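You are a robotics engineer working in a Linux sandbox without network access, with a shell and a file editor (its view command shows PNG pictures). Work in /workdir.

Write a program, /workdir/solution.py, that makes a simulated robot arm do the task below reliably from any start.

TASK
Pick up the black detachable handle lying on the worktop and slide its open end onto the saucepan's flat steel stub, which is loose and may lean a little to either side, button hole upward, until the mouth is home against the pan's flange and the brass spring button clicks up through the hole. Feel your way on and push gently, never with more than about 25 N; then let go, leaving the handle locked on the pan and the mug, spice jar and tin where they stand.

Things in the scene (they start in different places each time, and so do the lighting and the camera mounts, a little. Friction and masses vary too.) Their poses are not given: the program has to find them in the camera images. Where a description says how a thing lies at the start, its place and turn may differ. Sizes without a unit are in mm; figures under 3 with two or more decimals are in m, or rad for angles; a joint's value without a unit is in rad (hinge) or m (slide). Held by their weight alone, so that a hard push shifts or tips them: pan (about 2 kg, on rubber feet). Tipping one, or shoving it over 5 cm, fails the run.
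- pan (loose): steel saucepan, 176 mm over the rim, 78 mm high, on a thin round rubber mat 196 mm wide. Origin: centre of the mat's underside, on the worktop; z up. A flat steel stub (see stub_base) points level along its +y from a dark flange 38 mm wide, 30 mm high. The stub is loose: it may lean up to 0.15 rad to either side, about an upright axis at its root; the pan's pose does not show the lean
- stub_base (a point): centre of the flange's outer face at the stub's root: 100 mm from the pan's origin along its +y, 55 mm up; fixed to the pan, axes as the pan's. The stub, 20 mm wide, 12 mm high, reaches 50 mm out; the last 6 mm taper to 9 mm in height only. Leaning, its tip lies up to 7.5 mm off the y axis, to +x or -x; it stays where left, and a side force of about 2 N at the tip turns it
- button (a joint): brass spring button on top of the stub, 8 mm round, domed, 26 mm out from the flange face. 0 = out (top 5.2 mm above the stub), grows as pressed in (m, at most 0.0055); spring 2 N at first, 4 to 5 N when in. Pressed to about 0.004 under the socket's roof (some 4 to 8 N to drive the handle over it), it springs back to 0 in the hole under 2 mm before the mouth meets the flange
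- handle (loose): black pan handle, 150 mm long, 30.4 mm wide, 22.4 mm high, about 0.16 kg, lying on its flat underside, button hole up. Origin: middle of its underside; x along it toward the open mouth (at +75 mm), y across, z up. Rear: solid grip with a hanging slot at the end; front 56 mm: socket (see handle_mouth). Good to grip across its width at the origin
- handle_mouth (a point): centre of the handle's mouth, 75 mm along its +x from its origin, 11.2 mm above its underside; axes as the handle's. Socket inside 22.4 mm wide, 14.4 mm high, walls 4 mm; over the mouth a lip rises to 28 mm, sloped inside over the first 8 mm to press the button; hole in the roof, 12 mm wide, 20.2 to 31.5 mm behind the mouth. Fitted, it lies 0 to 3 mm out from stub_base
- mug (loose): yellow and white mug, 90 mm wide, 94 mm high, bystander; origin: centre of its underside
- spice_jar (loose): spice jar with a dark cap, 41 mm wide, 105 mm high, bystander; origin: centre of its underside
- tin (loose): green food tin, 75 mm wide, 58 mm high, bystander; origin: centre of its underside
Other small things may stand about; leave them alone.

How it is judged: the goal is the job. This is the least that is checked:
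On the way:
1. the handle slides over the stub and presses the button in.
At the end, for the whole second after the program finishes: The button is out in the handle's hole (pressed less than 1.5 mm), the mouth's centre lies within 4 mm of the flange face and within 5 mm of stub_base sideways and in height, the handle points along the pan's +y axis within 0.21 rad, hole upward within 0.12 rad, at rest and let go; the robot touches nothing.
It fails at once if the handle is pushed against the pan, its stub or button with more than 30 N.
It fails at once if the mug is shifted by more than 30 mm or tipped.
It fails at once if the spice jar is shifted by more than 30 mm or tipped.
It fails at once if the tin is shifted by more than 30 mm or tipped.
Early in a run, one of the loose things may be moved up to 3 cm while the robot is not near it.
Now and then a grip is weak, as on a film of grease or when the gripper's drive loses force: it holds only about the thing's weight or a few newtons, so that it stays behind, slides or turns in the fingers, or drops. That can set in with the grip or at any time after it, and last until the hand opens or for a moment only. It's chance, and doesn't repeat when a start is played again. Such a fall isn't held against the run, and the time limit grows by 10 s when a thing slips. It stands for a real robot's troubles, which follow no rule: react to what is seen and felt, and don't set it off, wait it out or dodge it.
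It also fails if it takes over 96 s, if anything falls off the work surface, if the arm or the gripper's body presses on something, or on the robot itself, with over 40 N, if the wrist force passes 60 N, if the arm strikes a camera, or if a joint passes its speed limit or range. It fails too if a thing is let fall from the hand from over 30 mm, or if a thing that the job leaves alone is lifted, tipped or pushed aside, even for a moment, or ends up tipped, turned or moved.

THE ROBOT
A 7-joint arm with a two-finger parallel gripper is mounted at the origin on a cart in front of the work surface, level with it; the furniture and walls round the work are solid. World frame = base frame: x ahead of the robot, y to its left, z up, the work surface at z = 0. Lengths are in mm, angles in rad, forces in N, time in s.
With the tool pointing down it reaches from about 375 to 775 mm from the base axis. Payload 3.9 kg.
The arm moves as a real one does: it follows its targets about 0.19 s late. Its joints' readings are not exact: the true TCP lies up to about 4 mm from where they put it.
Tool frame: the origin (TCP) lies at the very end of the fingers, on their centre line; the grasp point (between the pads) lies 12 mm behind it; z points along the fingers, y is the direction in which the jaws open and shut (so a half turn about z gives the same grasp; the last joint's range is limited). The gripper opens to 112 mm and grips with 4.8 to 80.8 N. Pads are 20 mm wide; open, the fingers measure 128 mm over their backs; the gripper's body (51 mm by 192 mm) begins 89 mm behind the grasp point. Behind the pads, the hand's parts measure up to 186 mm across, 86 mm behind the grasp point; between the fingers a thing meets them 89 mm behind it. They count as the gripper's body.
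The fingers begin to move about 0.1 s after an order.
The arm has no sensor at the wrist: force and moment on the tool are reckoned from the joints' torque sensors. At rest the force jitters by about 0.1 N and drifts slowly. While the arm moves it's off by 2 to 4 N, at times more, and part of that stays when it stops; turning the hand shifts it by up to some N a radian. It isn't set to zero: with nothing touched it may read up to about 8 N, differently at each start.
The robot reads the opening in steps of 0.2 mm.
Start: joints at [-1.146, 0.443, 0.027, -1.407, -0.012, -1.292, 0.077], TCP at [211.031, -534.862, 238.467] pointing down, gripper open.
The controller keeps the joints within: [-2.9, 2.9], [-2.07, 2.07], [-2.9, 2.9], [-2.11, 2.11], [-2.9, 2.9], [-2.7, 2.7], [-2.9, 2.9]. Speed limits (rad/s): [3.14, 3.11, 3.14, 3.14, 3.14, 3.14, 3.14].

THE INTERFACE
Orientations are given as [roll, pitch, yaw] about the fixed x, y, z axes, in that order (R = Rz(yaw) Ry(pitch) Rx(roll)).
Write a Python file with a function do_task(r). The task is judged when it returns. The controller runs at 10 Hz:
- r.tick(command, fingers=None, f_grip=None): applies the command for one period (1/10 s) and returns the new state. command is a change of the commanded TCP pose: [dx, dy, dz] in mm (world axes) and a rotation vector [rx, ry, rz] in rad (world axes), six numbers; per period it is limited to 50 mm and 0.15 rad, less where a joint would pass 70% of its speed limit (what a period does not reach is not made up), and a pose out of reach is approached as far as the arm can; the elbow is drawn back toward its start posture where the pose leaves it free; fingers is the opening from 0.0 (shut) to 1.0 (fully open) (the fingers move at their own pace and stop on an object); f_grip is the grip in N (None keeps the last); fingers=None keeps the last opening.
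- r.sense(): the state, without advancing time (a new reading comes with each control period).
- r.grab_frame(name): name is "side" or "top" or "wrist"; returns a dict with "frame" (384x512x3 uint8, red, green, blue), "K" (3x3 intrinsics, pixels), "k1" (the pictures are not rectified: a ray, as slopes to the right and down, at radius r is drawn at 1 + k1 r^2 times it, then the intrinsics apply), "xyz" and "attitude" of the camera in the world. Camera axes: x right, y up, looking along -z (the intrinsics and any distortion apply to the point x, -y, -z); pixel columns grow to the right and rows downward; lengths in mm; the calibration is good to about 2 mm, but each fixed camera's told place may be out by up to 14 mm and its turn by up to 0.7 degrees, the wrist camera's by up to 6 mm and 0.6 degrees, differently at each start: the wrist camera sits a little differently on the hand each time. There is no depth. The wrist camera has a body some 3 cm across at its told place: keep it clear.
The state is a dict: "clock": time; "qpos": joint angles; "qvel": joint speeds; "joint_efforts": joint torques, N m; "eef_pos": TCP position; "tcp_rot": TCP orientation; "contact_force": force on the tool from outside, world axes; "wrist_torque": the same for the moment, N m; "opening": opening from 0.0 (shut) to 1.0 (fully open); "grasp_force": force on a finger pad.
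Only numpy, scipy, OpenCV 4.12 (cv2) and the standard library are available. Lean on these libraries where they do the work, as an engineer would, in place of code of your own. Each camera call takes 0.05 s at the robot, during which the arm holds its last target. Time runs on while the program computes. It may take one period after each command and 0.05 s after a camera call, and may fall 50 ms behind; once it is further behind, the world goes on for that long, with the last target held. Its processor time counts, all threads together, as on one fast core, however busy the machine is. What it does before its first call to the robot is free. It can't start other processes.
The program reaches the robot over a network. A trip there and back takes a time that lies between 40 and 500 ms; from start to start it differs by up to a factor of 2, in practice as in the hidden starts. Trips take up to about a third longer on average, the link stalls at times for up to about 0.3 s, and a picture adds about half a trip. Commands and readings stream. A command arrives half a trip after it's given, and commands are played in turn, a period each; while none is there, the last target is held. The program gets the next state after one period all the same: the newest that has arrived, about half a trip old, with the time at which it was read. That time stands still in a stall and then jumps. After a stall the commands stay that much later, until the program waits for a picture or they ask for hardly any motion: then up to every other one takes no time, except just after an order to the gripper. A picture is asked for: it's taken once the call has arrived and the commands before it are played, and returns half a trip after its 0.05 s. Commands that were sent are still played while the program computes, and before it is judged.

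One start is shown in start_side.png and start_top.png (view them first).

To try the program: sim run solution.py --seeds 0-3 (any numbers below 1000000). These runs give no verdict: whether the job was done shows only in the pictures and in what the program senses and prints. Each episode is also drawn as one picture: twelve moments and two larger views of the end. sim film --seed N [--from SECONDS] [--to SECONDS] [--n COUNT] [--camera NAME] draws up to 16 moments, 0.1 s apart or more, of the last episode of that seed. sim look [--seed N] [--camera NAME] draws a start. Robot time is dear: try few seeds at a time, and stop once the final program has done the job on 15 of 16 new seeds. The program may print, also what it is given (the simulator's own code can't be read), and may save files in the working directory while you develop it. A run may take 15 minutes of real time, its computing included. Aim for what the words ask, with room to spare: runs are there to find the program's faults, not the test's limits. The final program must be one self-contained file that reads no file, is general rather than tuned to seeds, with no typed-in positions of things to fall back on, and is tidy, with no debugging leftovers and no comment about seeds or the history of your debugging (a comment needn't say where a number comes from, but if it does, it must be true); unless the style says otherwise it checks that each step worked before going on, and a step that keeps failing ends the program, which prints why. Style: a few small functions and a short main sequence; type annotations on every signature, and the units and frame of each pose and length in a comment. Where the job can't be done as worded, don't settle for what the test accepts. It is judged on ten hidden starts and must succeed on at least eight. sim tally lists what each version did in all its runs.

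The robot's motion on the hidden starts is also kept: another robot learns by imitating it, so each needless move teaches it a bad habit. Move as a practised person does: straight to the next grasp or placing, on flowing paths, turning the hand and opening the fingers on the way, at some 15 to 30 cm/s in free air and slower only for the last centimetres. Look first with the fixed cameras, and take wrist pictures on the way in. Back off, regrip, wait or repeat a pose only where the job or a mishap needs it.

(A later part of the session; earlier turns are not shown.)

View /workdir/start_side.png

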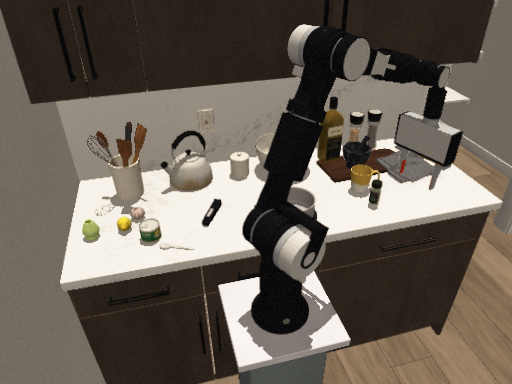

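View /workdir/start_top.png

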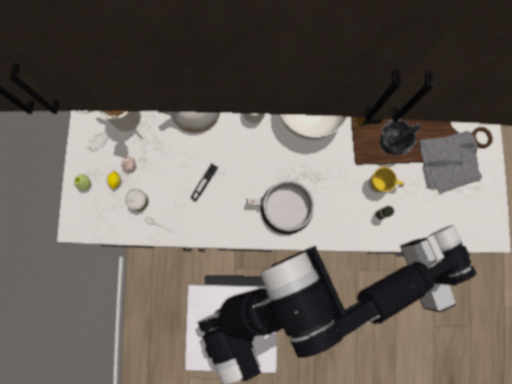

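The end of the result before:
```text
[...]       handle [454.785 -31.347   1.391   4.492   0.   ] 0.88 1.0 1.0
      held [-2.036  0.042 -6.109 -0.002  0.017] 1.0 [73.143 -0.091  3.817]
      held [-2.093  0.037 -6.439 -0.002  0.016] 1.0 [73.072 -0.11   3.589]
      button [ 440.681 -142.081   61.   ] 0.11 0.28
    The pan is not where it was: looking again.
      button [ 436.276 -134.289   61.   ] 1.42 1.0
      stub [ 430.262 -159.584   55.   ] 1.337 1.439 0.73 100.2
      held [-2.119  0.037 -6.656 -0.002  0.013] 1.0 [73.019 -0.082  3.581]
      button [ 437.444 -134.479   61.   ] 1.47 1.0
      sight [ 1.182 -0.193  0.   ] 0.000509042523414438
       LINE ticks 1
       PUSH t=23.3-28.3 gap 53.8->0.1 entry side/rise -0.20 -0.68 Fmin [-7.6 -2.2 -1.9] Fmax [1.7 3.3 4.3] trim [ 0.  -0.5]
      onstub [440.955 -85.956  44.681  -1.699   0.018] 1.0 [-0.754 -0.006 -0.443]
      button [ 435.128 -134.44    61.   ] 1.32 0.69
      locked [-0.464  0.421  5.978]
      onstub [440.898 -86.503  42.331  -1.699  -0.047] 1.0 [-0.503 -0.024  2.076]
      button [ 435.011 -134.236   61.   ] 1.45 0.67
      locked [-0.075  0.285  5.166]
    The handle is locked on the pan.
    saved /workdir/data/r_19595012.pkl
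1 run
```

```bash
cd /workdir; sed -i 's/p\[1:\]/p[int(__import__("os").environ.get("S",1)):]/' dev/show.py; S=5 python3 dev/show.py data/r_19541111.pkl; sim film --seed 10 --from 16 --to 23.5 --n 16 --camera side; python3 -c "
import pickle,numpy as np
np.set_printoptions(precision=1,suppress=True,linewidth=200)
log,p=pickle.load(open('data/r_19595012.pkl','rb'))
for c,k,st in log[85:160:2]: print(c[:3],k['fingers'],k['f_grip'],round(st['clock'],2),st['eef_pos'],round(st['opening']*112,1),round(st['grasp_force'],1),st['contact_force'])
"
```

View /workdir/m.png

View /workdir/pics/part_2_10.png

```text
picture: /workdir/pics/part_2_10.png
[0. 0. 0.] None None 10.35 [450.5 -56.3  81.3] 30.3 4.8 [-1.1  2.6 -3.4]
[0.4 1.6 0. ] None None 10.88 [447.8 -65.6  77.7] 30.3 4.8 [-1.7  0.3 -3.3]
[1.  4.4 0. ] None None 11.08 [447.5 -65.7  77.9] 30.3 4.8 [-1.4 -0.4 -3.2]
[1.1 4.8 0. ] None None 11.28 [448.1 -62.6  78. ] 30.3 4.8 [-0.9 -0.8 -3.3]
[ 1.   4.4 -0.7] None None 11.47 [449.7 -56.7  78. ] 30.3 4.8 [-1.4 -0.4 -3.5]
[ 0.4  1.6 -5.9] None None 11.68 [451.7 -47.7  77.9] 30.3 4.8 [-1.8  1.4 -2.9]
[ 0.   0.  -8.9] None None 11.87 [453.9 -38.1  76. ] 30.3 4.8 [-2.8  1.  -2.2]
[ 0.   0.  -5.9] None None 12.08 [456.7 -29.9  68.5] 30.3 4.8 [-1.9  2.  -0.8]
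[ 0.   0.  -0.7] None None 12.27 [455.7 -31.2  52.6] 30.3 4.8 [-2.   0.8 -2.5]
[0. 0. 0.] None None 12.47 [454.7 -32.8  38.3] 30.3 4.8 [-2.3  2.1 -2.9]
[0. 0. 0.] None None 12.66 [454.9 -32.3  34.3] 30.3 4.8 [-2.5  1.5 -4.4]
[ 0.   0.  -2.7] None None 12.88 [454.5 -32.1  32.6] 30.3 4.8 [-1.9  1.8 -3.9]
[ 0.  -0.  -4.7] None None 13.08 [454.  -32.5  31.3] 30.3 4.8 [-2.2  2.7 -4. ]
[ 0.   0.  -0.7] None None 13.28 [455.1 -32.3  28.9] 30.3 4.8 [-3.6  2.3 -3.7]
[0. 0. 0.] None None 13.46 [456.3 -32.1  24.7] 30.3 4.8 [-2.2  2.7 -3.4]
[ 0.   0.  -0.4] None None 13.68 [455.1 -32.3  18.8] 30.3 4.8 [-3.1  0.9 -4. ]
[ 0.   0.  -2.9] None None 13.88 [455.  -32.4  17.8] 30.3 8.0 [-3.   1.2 -4.5]
[ 0.   0.  -1.7] None None 14.08 [455.  -32.4  16.8] 30.3 8.0 [-2.7  1.1 -3.8]
[0. 0. 0.] None None 14.28 [455.2 -32.4  13. ] 30.3 8.0 [-3.1  2.8 -2.1]
[0. 0. 0.] 0.5535714285714286 None 14.47 [454.9 -32.6   8.9] 30.3 8.0 [-3.8  0.8  0.4]
[0.1 0.5 1.8] 0.5535714285714286 None 14.68 [455.1 -32.5   7.8] 34.6 0.0 [-2.7  0.9  0.4]
[ 1.   3.8 14.4] 0.5535714285714286 None 14.88 [454.7 -32.4   7.2] 58.5 0.0 [-2.5  1.4  1.2]
[ 1.   3.8 14.4] 0.5535714285714286 None 15.07 [454.2 -33.1   7.6] 62.0 0.0 [-1.8  1.1  0.5]
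[0.1 0.5 1.8] 0.5535714285714286 None 15.28 [453.4 -26.4  28. ] 62.0 0.0 [-2.5  1.5 -0.3]
[-0.8 -3.1 -4. ] 0.42857142857142855 None 15.89 [458.9 -15.5  71.9] 62.0 0.0 [-1.2 -0.  -0.4]
[-1.4 -5.4 -9.9] 0.42857142857142855 None 16.12 [458.9 -15.9  72.3] 51.9 0.0 [-1.2  0.6 -1.3]
[-0.2 -0.8 -9. ] 0.42857142857142855 None 16.32 [461.  -20.2  68.4] 48.1 0.0 [-0.6  1.9 -0.4]
[ 0.  0. -7.] 0.42857142857142855 None 16.52 [456.7 -30.5  49.5] 48.1 0.0 [-3.2 -0.4 -1.2]
[ 0.   0.  -2.8] 0.42857142857142855 None 16.72 [454.9 -33.7  30.6] 48.1 0.0 [-4.2  1.7 -0.4]
[ 0.   0.  -0.3] 0.42857142857142855 None 16.92 [454.4 -33.7  16. ] 48.1 0.0 [-3.2  2.1 -1. ]
[0. 0. 0.] 0.0 50.0 17.11 [454.4 -33.7   8.9] 48.1 0.0 [-2.8  1.1 -1.3]
[0. 0. 0.] 0.0 50.0 17.29 [454.5 -33.6   7.1] 42.9 0.0 [-3.4 -0.2 -1.7]
[0.  0.  6.7] None None 17.87 [454.6 -33.5   6.8] 30.1 50.0 [-6.9  1.  18.6]
[ 0.   0.  17.5] None None 18.08 [454.6 -33.5   6.8] 30.1 50.0 [-5.3  0.6 16.9]
[-1.2 -5.5 10.3] None None 18.28 [449.3 -33.   16.3] 30.1 50.0 [-3.   1.3 -4.8]
[-2.1 -9.6  1.3] None None 18.48 [452.  -34.6  47.7] 30.1 50.0 [-2.8  1.9 -2.1]
[-0.3 -1.4  0.1] None None 18.54 [451.9 -36.1  55.6] 30.1 50.0 [-1.9  0.5 -3.2]
[0. 0. 0.] None None 18.86 [448.9 -55.2  75.9] 30.1 50.0 [-3.6  1.8 -1.9]
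```

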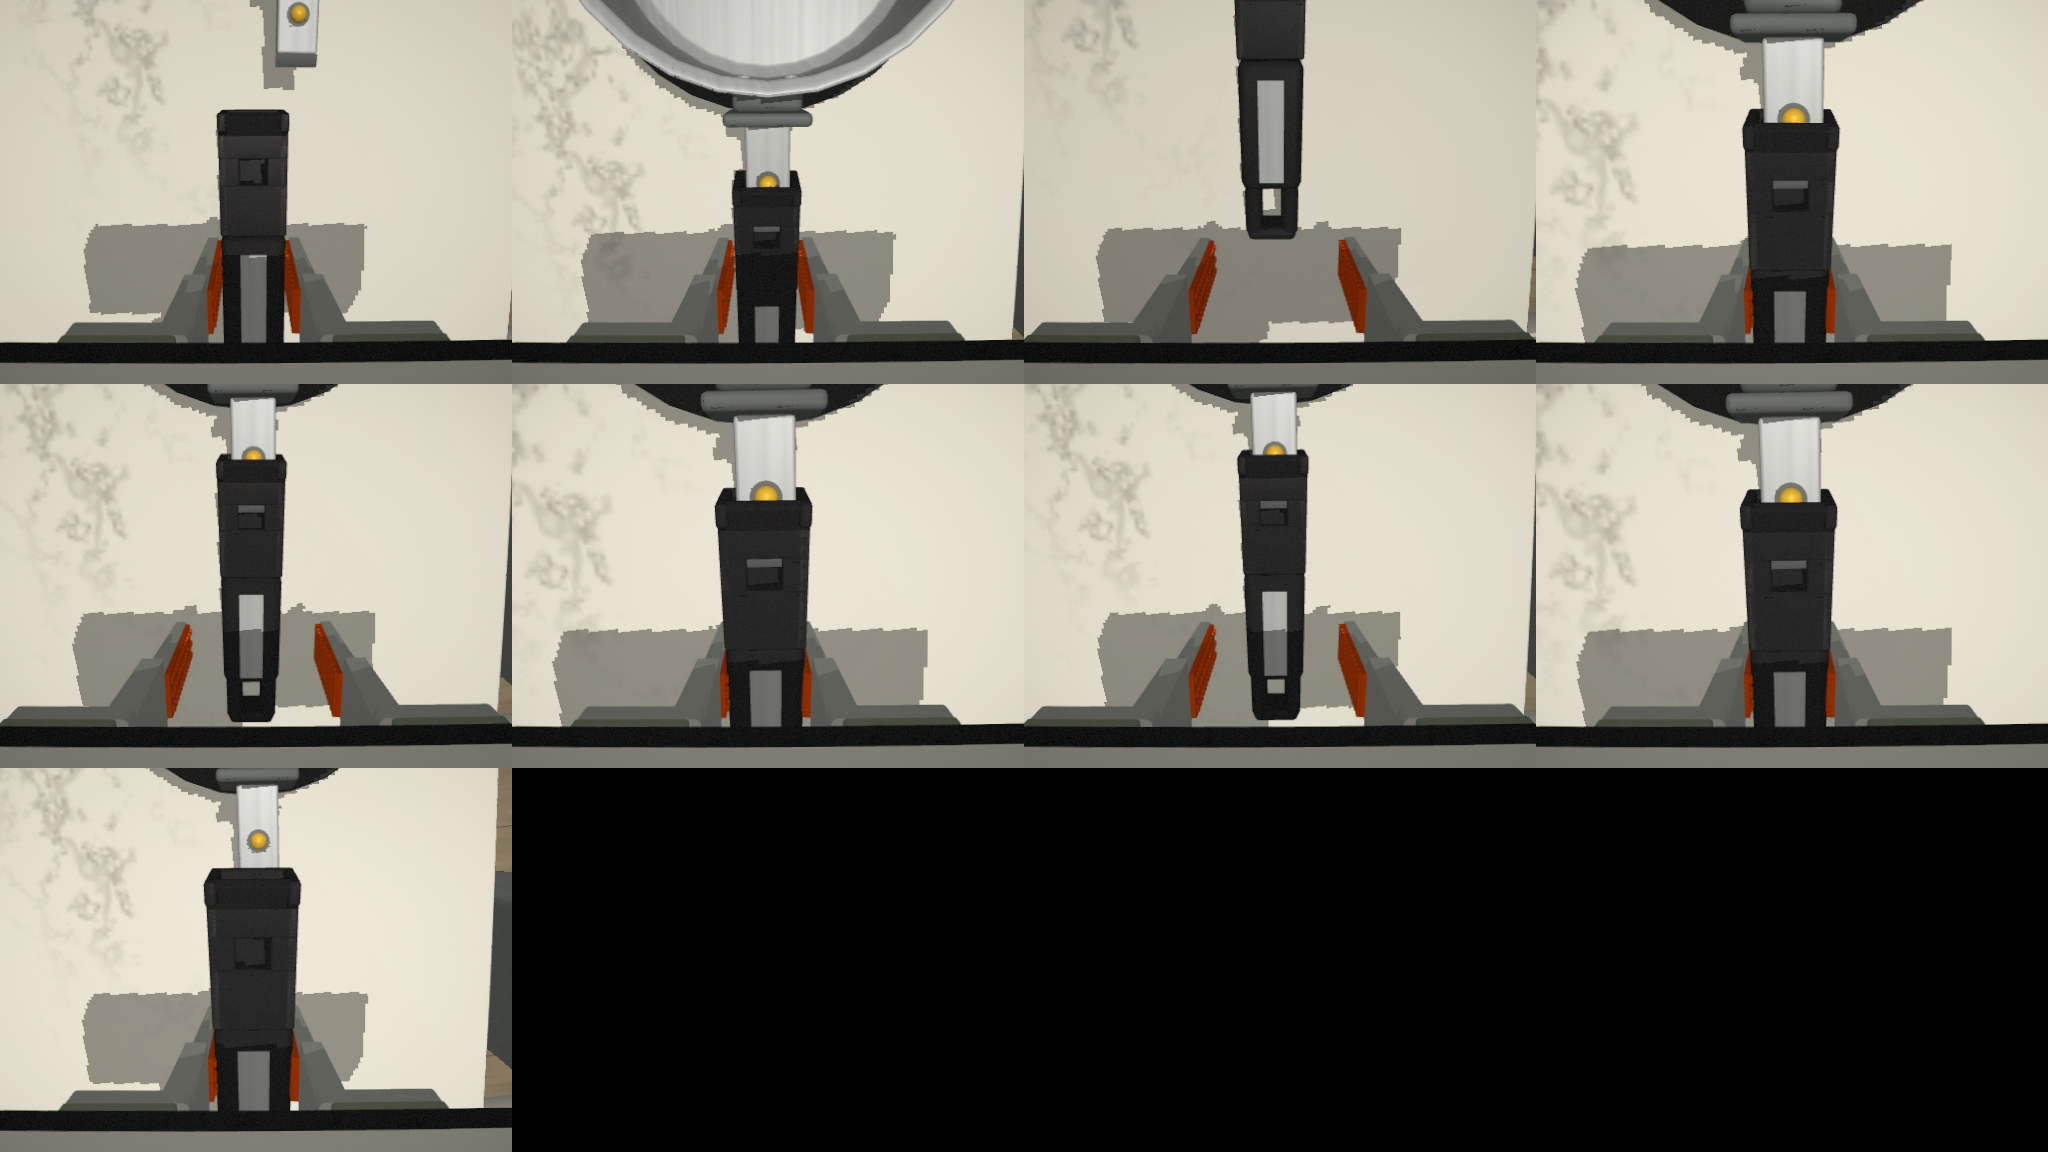

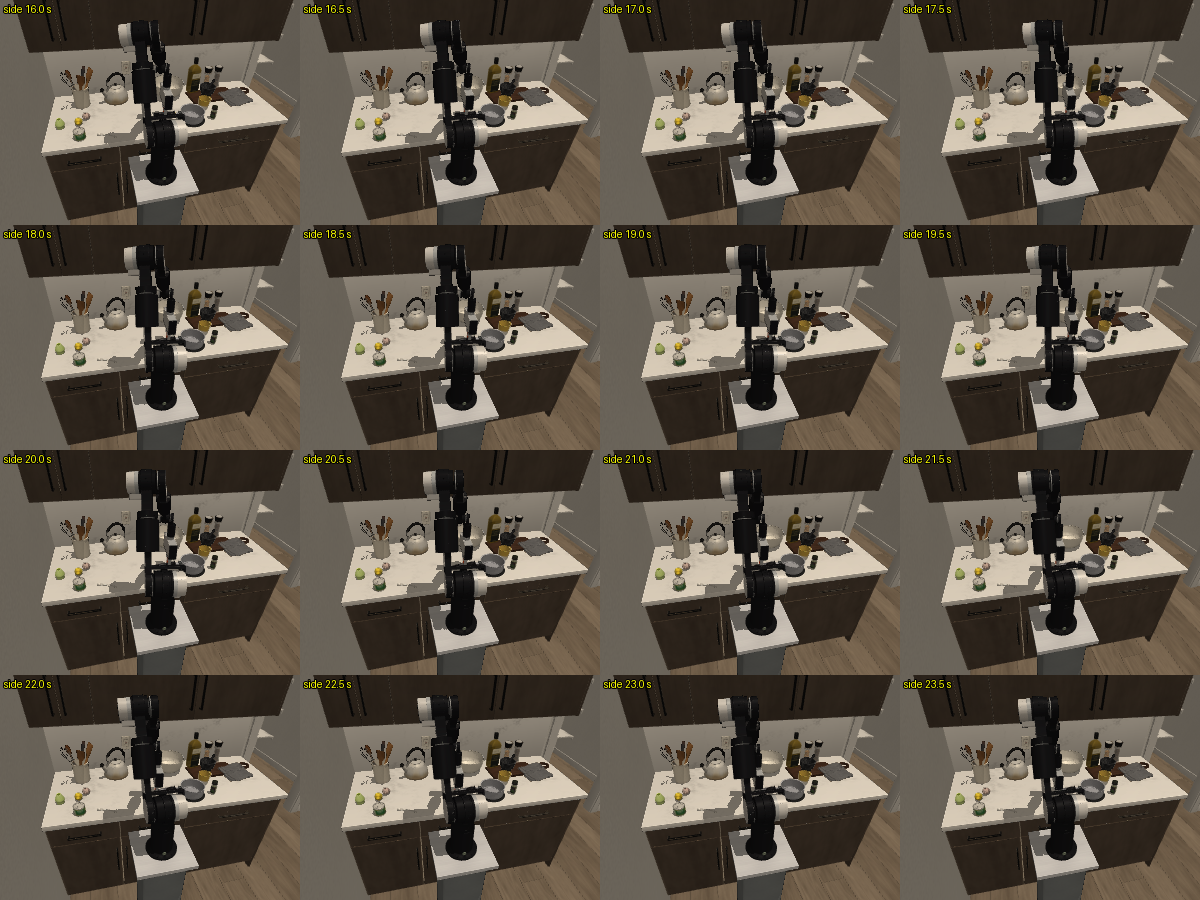

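```bash
cd /workdir; python3 - <<'E'
s=open('solution.py').read()
def rep(a,b):
    global s
    assert s.count(a)==1,(s.count(a),a)
    s=s.replace(a,b)
def block(a,b,new):
    global s
    i=s.index(a); j=s.index(b,i); s=s[:i]+new+s[j:]
rep("HOLE_EDGES = [","LIP_EDGES = [(75, -9, 75, -4, 28, 28), (75, 4, 75, 9, 28, 28)]  # seen against the stub\nHOLE_EDGES = [")
rep("FITTED_HANDLE = straight_outline(SOCKET_EDGES + HOLE_EDGES + INLAY_EDGES)","FITTED_SOCKET = straight_outline(SOCKET_EDGES + LIP_EDGES + HOLE_EDGES)\nFITTED_HANDLE = straight_outline(SOCKET_EDGES + LIP_EDGES + HOLE_EDGES + INLAY_EDGES)")
rep("if share > 0.45 and inlay_seen > 0.5 else None","if share > 0.45 and inlay_seen > 0.5 and abs(pose[2]) < 12 else None")
block("def handle_on_stub","def locked",'''def sagged(handle: Array, stub: Stub) -> Array:
    """The pose (world) of a handle left on the stub, its mouth staying over the same spot.

    It sags through the socket's play, about the middle of the length that is on the stub.
    """
    gap = np.clip(mouth_offset(handle, stub, handle[3] + np.pi)[0], 0.0, 36.0)
    engaged = STUB_LENGTH - STUB_TAPER - gap
    pose = np.r_[0.0, 0.0, 0.0, handle[3], -SOCKET_PLAY / engaged]
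    pose[:2] = (place(handle, MOUTH) - place(pose, MOUTH))[:2]
    pose[2] = STUB_Z - place(pose, MOUTH - [engaged / 2, 0, 0])[2]
    return pose


def handle_on_stub(pic: Picture, stub: Stub) -> Array | None:
    """The handle's pose (world) if a wrist picture shows its mouth well over the stub."""
    middle = on_line(stub, 17.0, stub.axis)
    level, _ = search_outline(pic, FITTED_SOCKET, middle[:3], (110, 110), 1.25, middle[3] + np.linspace(-0.18, 0.18, 7),
                              lambda grid: np.linalg.norm((grid - middle[:3])[..., :2], axis=2) < 32)
    pose, share = max((fit_outline(pic, FITTED_HANDLE, start, [3, 3, 1, 0.05, 0.02], (6.0, 3.5, 2.0))
                       for start in (level, sagged(level, stub))), key=lambda fit: fit[1])
    gap, side, rise = mouth_offset(pose, stub, pose[3] + np.pi)
    print('  onstub', pose, round(share, 2), np.array([gap, side, rise]))  # DEV
    return pose if share > 0.4 and gap < STUB_LENGTH - 12 and abs(side) < 6 and abs(rise) < 10 else None


''')
block("    gap = mouth_offset(handle, stub, handle[3] + np.pi)[0]\n    # Left","    arm.glide((compose(handle, GRASP), SLOW / 2))",'''    handle = sagged(handle, stub)
    gap = mouth_offset(handle, stub, handle[3] + np.pi)[0]
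''')
block("def slide_home","    for _ in range(TRIES - 1):",'''def see_home(arm: Arm, stub: Stub, felt_home: bool) -> None:
    """Check that the button shows in the handle's hole; while it does not, grip anew and push again."""
''')
rep('''        felt_home = regrip_and_push(arm, stub)
    return stub
''','''        felt_home = regrip_and_push(arm, stub)
''')
rep("def let_go(",'''def left_on_stub(arm: Arm, stub: Stub) -> bool:
    """Look, with the hand open above the stub, whether the handle has stayed on it."""
    arm.glide((raised(arm.target, HOVER_Z), FAST), (raised(on_line(stub, 25.0, stub.axis), HOVER_Z), FAST),
              opening=OPEN_WIDE)
    return handle_on_stub(arm.look(), stub) is not None


def let_go(''')
block("    for _ in range(TRIES):\n        try:","    raise Failure(\"the handle keeps",'''    on_stub = False
    for _ in range(TRIES):
        try:
            if on_stub:
                felt_home = regrip_and_push(arm, stub)
            else:
                held, seen = pick(arm, handle)
                stub = carry(arm, held, seen, stub)
                on_stub = True
                stub, felt_home = enter(arm, held, seen, stub)
            see_home(arm, stub, felt_home)
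            return let_go(arm, stub)
        except Slip as slip:
            print(f"Taking the handle again: {slip}.")
            handle = recover(arm, stub)
            on_stub = on_stub and left_on_stub(arm, stub)
''')
open('solution.py','w').write(s)
E
cat > dev/t10.py <<'E'
import sys,glob,pickle,io,contextlib,time;sys.path.insert(0,'.')
from solution import *
np.set_printoptions(precision=3,suppress=True,linewidth=200)
for n,a,look,on in ((19541111,2,5,[5,6,8,9,10]),(18414300,2,5,[6,7,8,9,10]),(19232067,2,5,[3,6,7]),(18987186,2,5,[6,7,11]),(19242372,2,6,[7,8]),(18976639,2,5,[6,7]),(19595012,2,10,[6,7,11,12]),(18736728,2,5,[6,7])):
    log,p=pickle.load(open(f'data/r_{n}.pkl','rb'))
    class R:
        i=1
        def sense(s): return p[s.i][2]
        def grab_frame(s,n): return p[s.i][1]
    with contextlib.redirect_stdout(io.StringIO()):
        r=R(); arm=Arm(r)
        def L(i): r.i=i; return arm.look()
        h,pan=survey_scene(p[0][1]); b=glimpse_button(p[0][1],pan,h); st=find_stub(L(a),b,bearing(b-pan[:3])); st=sight_stub(L(look),st)
    for i in on:
        print(n,i,end=''); t=time.process_time(); pic=L(i); h=handle_on_stub(pic,st)
        with contextlib.redirect_stdout(io.StringIO()): lk=h is not None and locked(pic,h,1.5)
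        print('          ->',h is not None,lk,round(time.process_time()-t,2))
E
python3 dev/t10.py | paste - -
```

```text
19541111 5  onstub [ 449.598 -151.888   50.088   -1.576    0.275] 0.29 [ 15.923   5.747 -14.526]	          -> False False 0.13
19541111 6  onstub [ 450.541 -153.715   37.868   -1.655   -0.103] 0.6 [16.126 -0.363  1.743]	          -> True False 0.15
19541111 8  onstub [ 451.198 -146.168   43.479   -1.642    0.022] 0.45 [21.914  0.931 -1.972]	          -> True False 0.14
19541111 9  onstub [ 452.684 -146.751   36.026   -1.663   -0.137] 0.94 [23.925  0.402  2.352]	          -> True False 0.13
19541111 10  onstub [ 452.035 -146.003   39.61    -1.66    -0.045] 0.69 [22.957 -0.073 -0.855]	          -> True False 0.13
18414300 6  onstub [ 507.375 -125.765   42.908   -1.612   -0.014] 0.56 [43.595 -1.319  0.134]	          -> False False 0.12
18414300 7  onstub [ 507.634 -145.921   46.129   -1.612    0.007] 0.89 [23.233 -0.242  1.833]	          -> True False 0.12
18414300 8  onstub [ 512.817 -170.649   46.189   -1.701    0.001] 1.0 [-0.961 -0.657  2.339]	          -> True True 0.12
18414300 9  onstub [ 512.516 -170.782   42.342   -1.698   -0.052] 0.99 [-0.432 -0.737  2.454]	          -> True True 0.12
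18414300 10  onstub [ 513.051 -170.401   42.22    -1.698   -0.049] 1.0 [-0.042 -0.253  2.056]	          -> True True 0.12
19232067 3  onstub [ 406.586 -163.788   43.8     -1.793    0.   ] 0.0 [-115.984  -99.588    0.   ]	          -> False False 0.06
19232067 6  onstub [514.872 -71.198  43.081  -1.607   0.013] 1.0 [-0.599 -0.564 -1.677]	          -> True True 0.11
19232067 7  onstub [514.952 -71.443  39.762  -1.608  -0.052] 0.97 [-0.025 -0.544 -0.178]	          -> True True 0.11
18987186 6  onstub [485.498 -39.269  43.169  -1.682   0.018] 0.99 [ 0.848  0.294 -1.963]	          -> True True 0.12
18987186 7  onstub [485.734 -39.884  40.55   -1.702  -0.022] 0.97 [ 0.715 -0.949 -1.569]	          -> True True 0.12
18987186 11  onstub [484.633 -40.455  39.881  -1.681  -0.054] 1.0 [ 0.48  -0.39   0.145]	          -> True True 0.12
19242372 7  onstub [433.494 -73.444  44.167  -1.43    0.017] 1.0 [-1.81  -0.921 -0.942]	          -> True True 0.12
19242372 8  onstub [433.263 -74.008  41.748  -1.429  -0.051] 0.99 [-1.48  -1.157  1.771]	          -> True True 0.12
18976639 6  onstub [466.483 -86.347  44.993  -1.377   0.015] 0.98 [-0.599  0.061  0.071]	          -> True True 0.11
18976639 7  onstub [467.537 -86.522  41.839  -1.385  -0.056] 0.98 [-0.072  0.46   2.185]	          -> True True 0.13
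19595012 6  onstub [450.003 -48.988  41.301  -1.821  -0.245] 0.41 [41.845 -9.428 15.372]	          -> False False 0.14
19595012 7  onstub [441.072 -60.169  55.415  -1.663   0.293] 0.21 [ 24.977   0.422 -10.514]	          -> False False 0.18
19595012 11  onstub [440.98  -86.006  45.103  -1.699   0.022] 1.0 [-0.898  0.048 -0.36 ]	          -> True True 0.15
19595012 12  onstub [440.915 -86.573  42.48   -1.699  -0.047] 1.0 [-0.626  0.028  2.215]	          -> True True 0.14
18736728 6  onstub [460.094 -26.7    45.042  -1.507   0.01 ] 0.98 [-3.742  0.033  0.459]	          -> True True 0.11
18736728 7  onstub [460.267 -26.804  41.371  -1.504  -0.052] 0.99 [-3.065  0.417  1.435]	          -> True True 0.11
```

```bash
cd /workdir; cat > dev/t11.py <<'E'
import sys,glob,pickle,io,contextlib,time;sys.path.insert(0,'.')
from solution import *
np.set_printoptions(precision=3,suppress=True,linewidth=200)
log,p=pickle.load(open(f'data/r_19541111.pkl','rb'))
class R:
    i=1
    def sense(s): return p[s.i][2]
    def grab_frame(s,n): return p[s.i][1]
r=R(); arm=Arm(r)
def L(i): r.i=i; return arm.look()
h,pan=survey_scene(p[0][1]); b=glimpse_button(p[0][1],pan,h); st=find_stub(L(2),b,bearing(b-pan[:3])); stub=sight_stub(L(5),st)
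pic=L(6); middle = on_line(stub, 17.0, stub.axis)
level, sc = search_outline(pic, FITTED_SOCKET, middle[:3], (110, 110), 1.25, middle[3] + np.linspace(-0.18, 0.18, 7),lambda grid: np.linalg.norm((grid - middle[:3])[..., :2], axis=2) < 32)
print(level,sc,mouth_offset(level,stub,stub.axis)); o=[]
for g in (level,sagged(on_line(stub,23.5,stub.axis),stub)):
    q,sh=fit_outline(pic, FITTED_HANDLE, g, [3, 3, 1, 0.05, 0.02], (6.0, 3.5, 2.0)); print(q,sh,mouth_offset(q,stub,stub.axis))
    for w in (g,q):
        im=cv2.resize((255*(pic['frame']/255.)**.6).astype('u1'),None,fx=4,fy=4,interpolation=cv2.INTER_CUBIC)
        for u in project(pic,place(w,FITTED_HANDLE.points)): cv2.circle(im,tuple((u*4+2).astype(int)),2,(255,0,0),-1)
        o.append(im[480:,820:1220])
cv2.imwrite('m.png',np.hstack(o)[...,::-1])
E
python3 dev/t11.py | tail -3
```

View /workdir/m.png

```text
[ 445.025 -150.089   43.8     -1.537    0.   ] 0.5777215361595154 [18.249  2.644  0.   ]
[ 450.275 -147.13    48.611   -1.64     0.108] 0.49038461538461536 [20.349 -0.117 -3.317]
[ 451.224 -145.847   36.654   -1.656   -0.093] 0.7962962962962963 [23.838 -0.475 -0.205]
```

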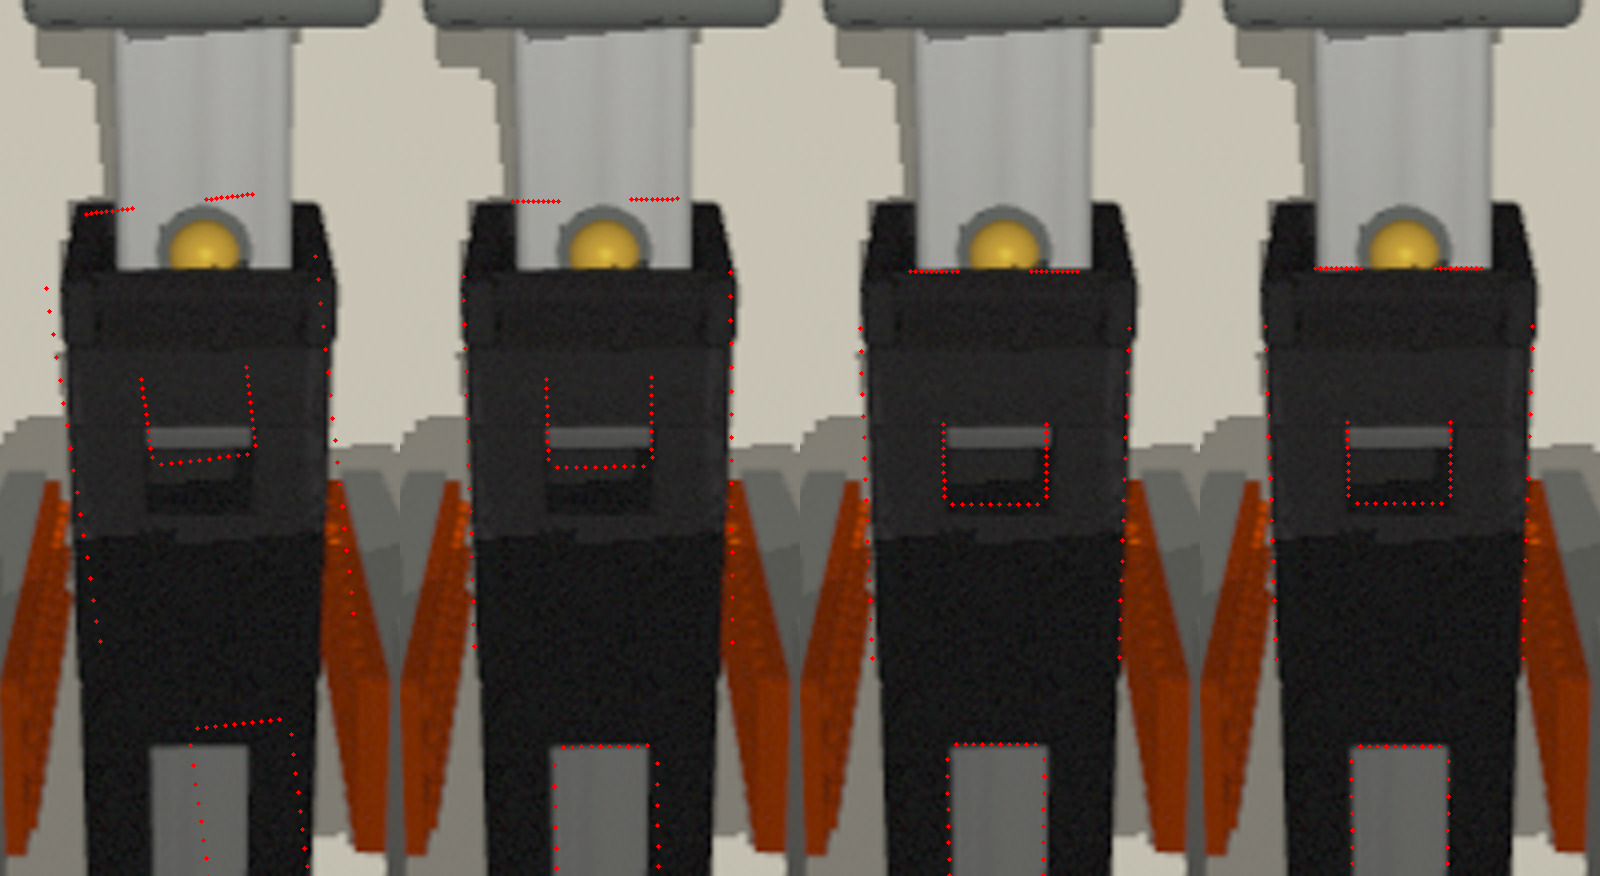

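```bash
cd /workdir; python3 - <<'E'
s=open('solution.py').read()
def rep(a,b):
    global s
    assert s.count(a)==1,(s.count(a),a)
    s=s.replace(a,b)
def block(a,b,new):
    global s
    i=s.index(a); j=s.index(b,i); s=s[:i]+new+s[j:]
rep("FITTED_SOCKET = straight_outline(SOCKET_EDGES + LIP_EDGES + HOLE_EDGES)\n","")
block("def handle_on_stub","def locked",'''def handle_on_stub(pic: Picture, stub: Stub) -> Array | None:
    """The handle's pose (world) if a wrist picture shows its mouth well over the stub, held level or sagging."""
    level = [on_line(stub, gap, stub.axis) for gap in np.arange(-6.0, 39.0, 1.5)]
    poses = level + [sagged(pose, stub) for pose in level]
    swings = Rotation.from_euler("z", np.linspace(-0.18, 0.18, 19))
    probes = FITTED_HANDLE.points[::2] + np.multiply.outer([-1.9, -0.8, 0.8, 1.9], FITTED_HANDLE.normals[::2])
    spokes = np.concatenate([place(pose, probes.reshape(-1, 3)) for pose in poses]) - stub.root
    shade = np.log(colours_at(pic, stub.root + spokes @ swings.inv().as_matrix()).mean(2) + 8)
    shade = shade.reshape(len(swings), len(poses), 4, -1)
    score = np.tanh((shade[:, :, [3, 2]] - shade[:, :, [0, 1]]) / 0.5).sum((2, 3))
    best_swing, best_pose = np.unravel_index(score.argmax(), score.shape)
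    start, spin = poses[best_pose], swings[best_swing]
    start = np.r_[stub.root + spin.apply(start[:3] - stub.root), start[3] + spin.as_rotvec()[2], start[4]]
    pose, share = fit_outline(pic, FITTED_HANDLE, start, [3, 3, 1, 0.05, 0.02], (5.0, 3.0, 2.0))
    gap, side, rise = mouth_offset(pose, stub, pose[3] + np.pi)
    print('  onstub', pose, round(share, 2), np.array([gap, side, rise]))  # DEV
    return pose if share > 0.5 and gap < STUB_LENGTH - 12 and abs(side) < 5 and abs(rise) < 8 else None


''')
open('solution.py','w').write(s)
E
python3 dev/t10.py | paste - -
```

```text
19541111 5  onstub [ 449.027 -159.813   59.805   -1.599   -0.217] 0.43 [12.482  3.251 31.881]	          -> False False 0.22
19541111 6  onstub [ 451.221 -145.855   36.686   -1.656   -0.093] 0.8 [23.828 -0.456 -0.181]	          -> True False 0.11
19541111 8  onstub [ 452.399 -145.944   36.244   -1.666   -0.108] 0.81 [24.122 -0.211  0.48 ]	          -> True False 0.11
19541111 9  onstub [ 452.684 -146.768   36.065   -1.663   -0.137] 0.94 [23.916  0.396  2.418]	          -> True False 0.11
19541111 10  onstub [ 452.226 -145.993   36.192   -1.664   -0.11 ] 0.8 [24.093 -0.233  0.56 ]	          -> True False 0.11
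18414300 6  onstub [ 507.223 -130.818   44.568   -1.612    0.023] 0.39 [38.141 -1.323 -0.956]	          -> False False 0.1
18414300 7  onstub [ 507.633 -145.935   46.129   -1.612    0.006] 0.89 [23.223 -0.237  1.861]	          -> True False 0.12
18414300 8  onstub [ 512.816 -170.634   46.167   -1.701    0.001] 1.0 [-0.949 -0.658  2.298]	          -> True True 0.11
18414300 9  onstub [ 512.516 -170.765   42.314   -1.698   -0.052] 0.99 [-0.421 -0.738  2.4  ]	          -> True True 0.11
18414300 10  onstub [ 513.051 -170.386   42.178   -1.698   -0.049] 1.0 [-0.029 -0.26   2.003]	          -> True True 0.11
19232067 3  onstub [515.127 -36.234  43.8    -1.593   0.   ] 0.0 [34.5  0.  -0. ]	          -> False False 0.07
19232067 6  onstub [514.873 -71.207  43.089  -1.607   0.012] 1.0 [-0.603 -0.563 -1.637]	          -> True True 0.1
19232067 7  onstub [514.95  -71.43   39.754  -1.608  -0.052] 0.97 [-0.013 -0.541 -0.189]	          -> True True 0.1
18987186 6  onstub [485.497 -39.257  43.148  -1.681   0.018] 0.99 [ 0.858  0.297 -1.992]	          -> True True 0.12
18987186 7  onstub [485.74  -39.854  40.564  -1.702  -0.021] 0.97 [ 0.731 -0.954 -1.641]	          -> True True 0.11
18987186 11  onstub [484.629 -40.461  39.903  -1.681  -0.055] 1.0 [ 0.477 -0.386  0.18 ]	          -> True True 0.1
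19242372 7  onstub [433.495 -73.459  44.162  -1.43    0.017] 1.0 [-1.819 -0.917 -0.903]	          -> True True 0.11
19242372 8  onstub [433.264 -74.009  41.744  -1.429  -0.051] 0.99 [-1.477 -1.151  1.788]	          -> True True 0.11
18976639 6  onstub [466.497 -86.431  44.958  -1.377   0.012] 0.99 [-0.656  0.049  0.251]	          -> True True 0.11
18976639 7  onstub [467.534 -86.496  41.787  -1.385  -0.055] 0.98 [-0.056  0.458  2.086]	          -> True True 0.1
19595012 6  onstub [451.583 -50.328  15.401  -1.766  -0.203] 0.41 [ 40.033  -1.411 -13.481]	          -> False False 0.1
19595012 7  onstub [452.482 -47.143  12.231  -1.767  -0.127] 0.38 [ 41.546  -1.342 -22.155]	          -> False False 0.1
19595012 11  onstub [440.974 -86.008  45.087  -1.699   0.022] 1.0 [-0.9    0.054 -0.369]	          -> True True 0.11
19595012 12  onstub [440.916 -86.572  42.45   -1.699  -0.047] 1.0 [-0.626  0.028  2.177]	          -> True True 0.1
18736728 6  onstub [460.095 -26.695  45.044  -1.507   0.011] 0.98 [-3.739  0.033  0.445]	          -> True True 0.1
18736728 7  onstub [460.265 -26.823  41.368  -1.504  -0.052] 0.99 [-3.075  0.414  1.477]	          -> True True 0.1
```

```bash
cd /workdir; python3 - <<'E'
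s=open('solution.py').read()
a=s.index("        rough, _ = search_outline(pic, HELD"); b=s.index("        if arm.empty or seen")
s=s[:a]+'''        rough, _ = search_outline(arm.in_hand(pic), HELD_HANDLE, -GRASP[:3], (100, 30), 1.5, np.zeros(1),
                                  lambda grid: np.linalg.norm(grid[..., :2], axis=2) < 20)
        seen = measure_hold(arm, pic, rough, (6.0, 3.5, 2.0))
'''+s[b:]
open('solution.py','w').write(s)
E
sed -i 's/fingers=34\/112/fingers=42\/112/; s/s.n==7/s.n==8/' dev/faultbase.py
. dev/f.sh; f 12 "FAULT=('slide',)"; f 13 "FAULT=('drop',)"; f 14 "FAULT=('slide',);_G['at']=33"
```

```text
seed 12: ran (26.63 s, 0.42 s of it while the program computed)
  peaks (forces smoothed over 0.04 s; joint_speed as a share of its limit): {'wrist_N': 9.22, 'joint_speed': 0.27}
      mount [-3.044 -1.407 -3.141] 337 [2884, 3491]
      top [495.5   292.      0.      4.712   0.   ] 0.69 [427.5 -76.    0.    0.    0. ] 0.69
      button [439.045  42.384  61.   ] 1.53 0.94
      stub [435.839  16.582  55.   ] 1.447 1.498 0.98 100.3
      handle [511.879 297.005   0.235   4.66    0.   ] 0.85 0.99 1.0
      held [-2.748 -0.214 -6.973 -0.001  0.003] 1.0 [72.291 -0.257  3.965]
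      held [-2.788 -0.232 -6.787 -0.     0.008] 1.0 [72.296 -0.243  3.839]
      button [439.024  41.94   61.   ] 1.46 0.92
      sight [-0.104 -0.434  0.   ] -0.003215061893610427
       LINE ticks 1
       PUSH t=10.8-13.8 gap 53.7->25.8 entry side/rise -0.27 -0.47 Fmin [-2.9 -1.2 -1.5] Fmax [1.4 1.  1.2] trim [ 0.  -0.5]
    FAULT slide
       PUSH t=13.9-16.5 gap 24.9->-4.3 entry side/rise 0.17 0.31 Fmin [-4.2 -0.8  0.1] Fmax [-0.9  2.6  3. ] trim [ 0.  -0.5]
      onstub [443.603 114.014  35.546  -1.643  -0.103] 0.85 [24.729  0.743 -0.598]
      button [430.068  68.858  61.   ] 0.07 0.36
    The handle is not home yet: taking a new grip.
      onstub [443.495 114.017  35.556  -1.642  -0.104] 0.85 [24.747  0.765 -0.495]
      held [-2.98  -0.181 -8.133  0.    -0.001] 0.95 [72.013 -0.161  3.115]
       PUSH t=20.9-23.4 gap 24.5->0.3 entry side/rise 0.44 -0.04 Fmin [-2.9 -0.9 -2.1] Fmax [2.9 1.4 1.3] trim [ 0.  -0.7]
      onstub [441.305  91.164  41.913  -1.643  -0.007] 0.98 [ 0.303  0.17  -1.361]
      button [438.135  41.924  61.   ] 1.27 0.67
      locked [0.474 0.373 7.541]
      onstub [441.446  90.765  40.76   -1.646  -0.049] 1.0 [0.472 0.12  0.614]
      button [438.258  42.704  61.   ] 1.44 0.72
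      locked [0.097 0.412 6.661]
    The handle is locked on the pan.
    saved /workdir/data/r_19749270.pkl
1 run
seed 13: ran (24.93 s, 0.23 s of it while the program computed)
  peaks (forces smoothed over 0.04 s; joint_speed as a share of its limit): {'wrist_N': 11.02, 'joint_speed': 0.32}
      mount [-1.12   2.765 -1.417] 344 [3046, 2939]
      top [483.5   208.      0.      0.349   0.   ] 0.67 [ 519.5 -188.     0.     0.     0. ] 0.71
      button [514.794 -67.868  61.   ] 1.17 0.89
      stub [510.262 -93.47   55.   ] 1.396 1.526 0.86 100.7
      handle [467.431 200.001   0.481   0.313   0.   ] 0.8 0.99 1.0
      held [ 0.435  0.043 -5.727  0.001 -0.01 ] 1.11 [75.32   0.124  6.213]
    FAULT drop
    Taking the handle again: the handle left the fingers.
      handle [517.863 101.725  -1.179   5.683   0.   ] 0.67 0.76 0.84
      held [-2.467  0.012 -6.768 -0.001 -0.008] 0.99 [72.44  -0.092  5.039]
      held [-2.371 -0.005 -6.909 -0.    -0.01 ] 0.97 [72.516 -0.034  5.023]
      button [531.688 -86.359  61.   ] 0.59 0.89
      sight [ 16.995 -18.508   0.   ] 0.003930918981833287
       LINE ticks 4
       PUSH t=16.7-21.5 gap 53.6->0.0 entry side/rise -0.30 -0.67 Fmin [-4.  -3.6 -1.1] Fmax [3.2 1.5 4.2] trim [-0.3 -0.7]
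      onstub [530.11  -37.453  44.564  -1.613   0.003] 0.98 [-0.456 -0.306  0.525]
      button [528.276 -85.697  61.   ] 1.24 0.64
      locked [-0.774  0.211  5.39 ]
      onstub [530.025 -38.115  42.01   -1.614  -0.063] 0.98 [-0.226 -0.455  2.938]
      button [528.201 -85.926  61.   ] 1.37 0.53
      locked [-0.048  0.262  4.721]
    The handle is locked on the pan.
    saved /workdir/data/r_19784717.pkl
1 run
seed 14: ran (59.55 s, 0.9 s of it while the program computed)
  peaks (forces smoothed over 0.04 s; joint_speed as a share of its limit): {'wrist_N': 13.04, 'joint_speed': 0.36}
      mount [1.569 0.533 0.396] 347 [2894, 3149]
      top [575.5   140.      0.      1.571   0.   ] 0.68 [ 471.5 -192.     0.     0.     0. ] 0.67
      button [448.577 -82.521  61.   ] 0.87 1.0
      stub [ 453.82  -107.987   55.   ] 1.774 1.734 1.0 100.2
      handle [578.947 122.714   1.147   1.548   0.   ] 0.84 0.97 1.0
      held [-1.304 -0.081 -5.336 -0.005  0.001] 1.0 [73.71  -0.424  5.764]
      held [-1.233 -0.166 -5.239 -0.004 -0.001] 1.0 [73.758 -0.497  6.018]
      button [436.221 -75.487  61.   ] 1.11 1.0
      sight [-12.223   7.062   0.   ] 0.005241735197757613
       LINE ticks 1
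       PUSH t=11.4-12.1 gap 53.3->51.6 entry side/rise -0.39 -0.90 Fmin [-8.1 -0.1 -0.1] Fmax [0.6 0.6 1.8] trim [ 0.  -0.5]
    The mouth met the stub's tip: backing off to look.
      held [ 1.055 -0.232 -6.033  0.002 -0.133] 1.0 [73.905 -0.107 15.022]
    Taking the handle again: the handle has moved in the fingers.
      onstub [416.239  20.898  16.534  -1.374   0.176] 0.33 [ 48.628  -1.016 -40.577]
      handle [408.888  54.634   0.488   4.924   0.   ] 0.81 1.0 1.0
      held [-2.783 -0.2   -7.071 -0.     0.009] 1.0 [72.314 -0.207  3.458]
    The grip is weak: taking a new one.
      held [-2.77  -0.203 -6.819 -0.    -0.001] 1.0 [72.215 -0.23   4.484]
    The grip is weak: taking a new one.
      held [-2.772 -0.204 -6.736 -0.     0.   ] 1.0 [72.229 -0.241  4.459]
      held [-2.775 -0.201 -6.779 -0.001 -0.   ] 1.0 [72.221 -0.239  4.449]
      button [436.525 -75.88   61.   ] 1.14 1.0
      sight [ 0.285 -0.397  0.   ] -0.0007378011498400117
       LINE ticks 1
       PUSH t=26.0-27.7 gap 53.6->38.1 entry side/rise -0.74 -0.38 Fmin [ 0.  -0.  -0.5] Fmax [1.8 2.9 1.2] trim [ 0.  -0.5]
    FAULT slide
       PUSH t=27.8-31.0 gap 36.8->-5.0 entry side/rise 0.60 0.01 Fmin [-0.3  0.1  0.7] Fmax [1.9 2.3 4.1] trim [ 0.  -0.5]
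      onstub [420.53    3.818  21.356  -1.399  -0.256] 0.48 [37.511 -3.038 -3.847]
    Taking the handle again: the handle is not on the stub.
      onstub [419.537  14.553  -2.068  -1.378  -0.095] 0.62 [ 44.419   0.278 -38.77 ]
      handle [418.129  23.924   0.208   4.904   0.   ] 0.8 0.98 1.0
      held [-3.604 -0.181 -6.206 -0.001  0.053] 0.98 [71.887 -0.249  0.972]
      held [-2.708 -0.199 -7.09  -0.     0.007] 1.0 [72.365 -0.203  3.61 ]
    Taking the handle again: the handle has moved in the fingers.
      handle [408.956  57.108   0.675   4.92    0.   ] 0.8 1.0 1.0
      held [-2.75  -0.213 -7.362  0.001 -0.006] 1.0 [72.18  -0.142  4.298]
      held [-2.758 -0.215 -7.565  0.001 -0.009] 1.0 [72.14  -0.149  4.302]
      button [436.433 -75.979  61.   ] 1.16 1.0
      sight [-0.198 -0.122  0.   ] -0.004172588098918517
       LINE ticks 1
       PUSH t=51.5-56.3 gap 53.6->0.3 entry side/rise -0.79 -0.40 Fmin [-7.7 -5.8 -1.5] Fmax [0.7 0.9 4.5] trim [-0.2 -0.5]
      onstub [429.286 -27.384  43.966  -1.406   0.014] 0.96 [-0.055 -0.112 -0.858]
      button [436.505 -75.616  61.   ] 1.31 0.72
      locked [-0.474 -0.771  6.498]
      onstub [429.424 -28.083  42.198  -1.405  -0.056] 0.98 [ 0.123 -0.012  2.584]
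      button [436.588 -75.402  61.   ] 1.4 0.53
      locked [-0.169 -0.727  4.891]
    The handle is locked on the pan.
    saved /workdir/data/r_19866282.pkl
1 run
```

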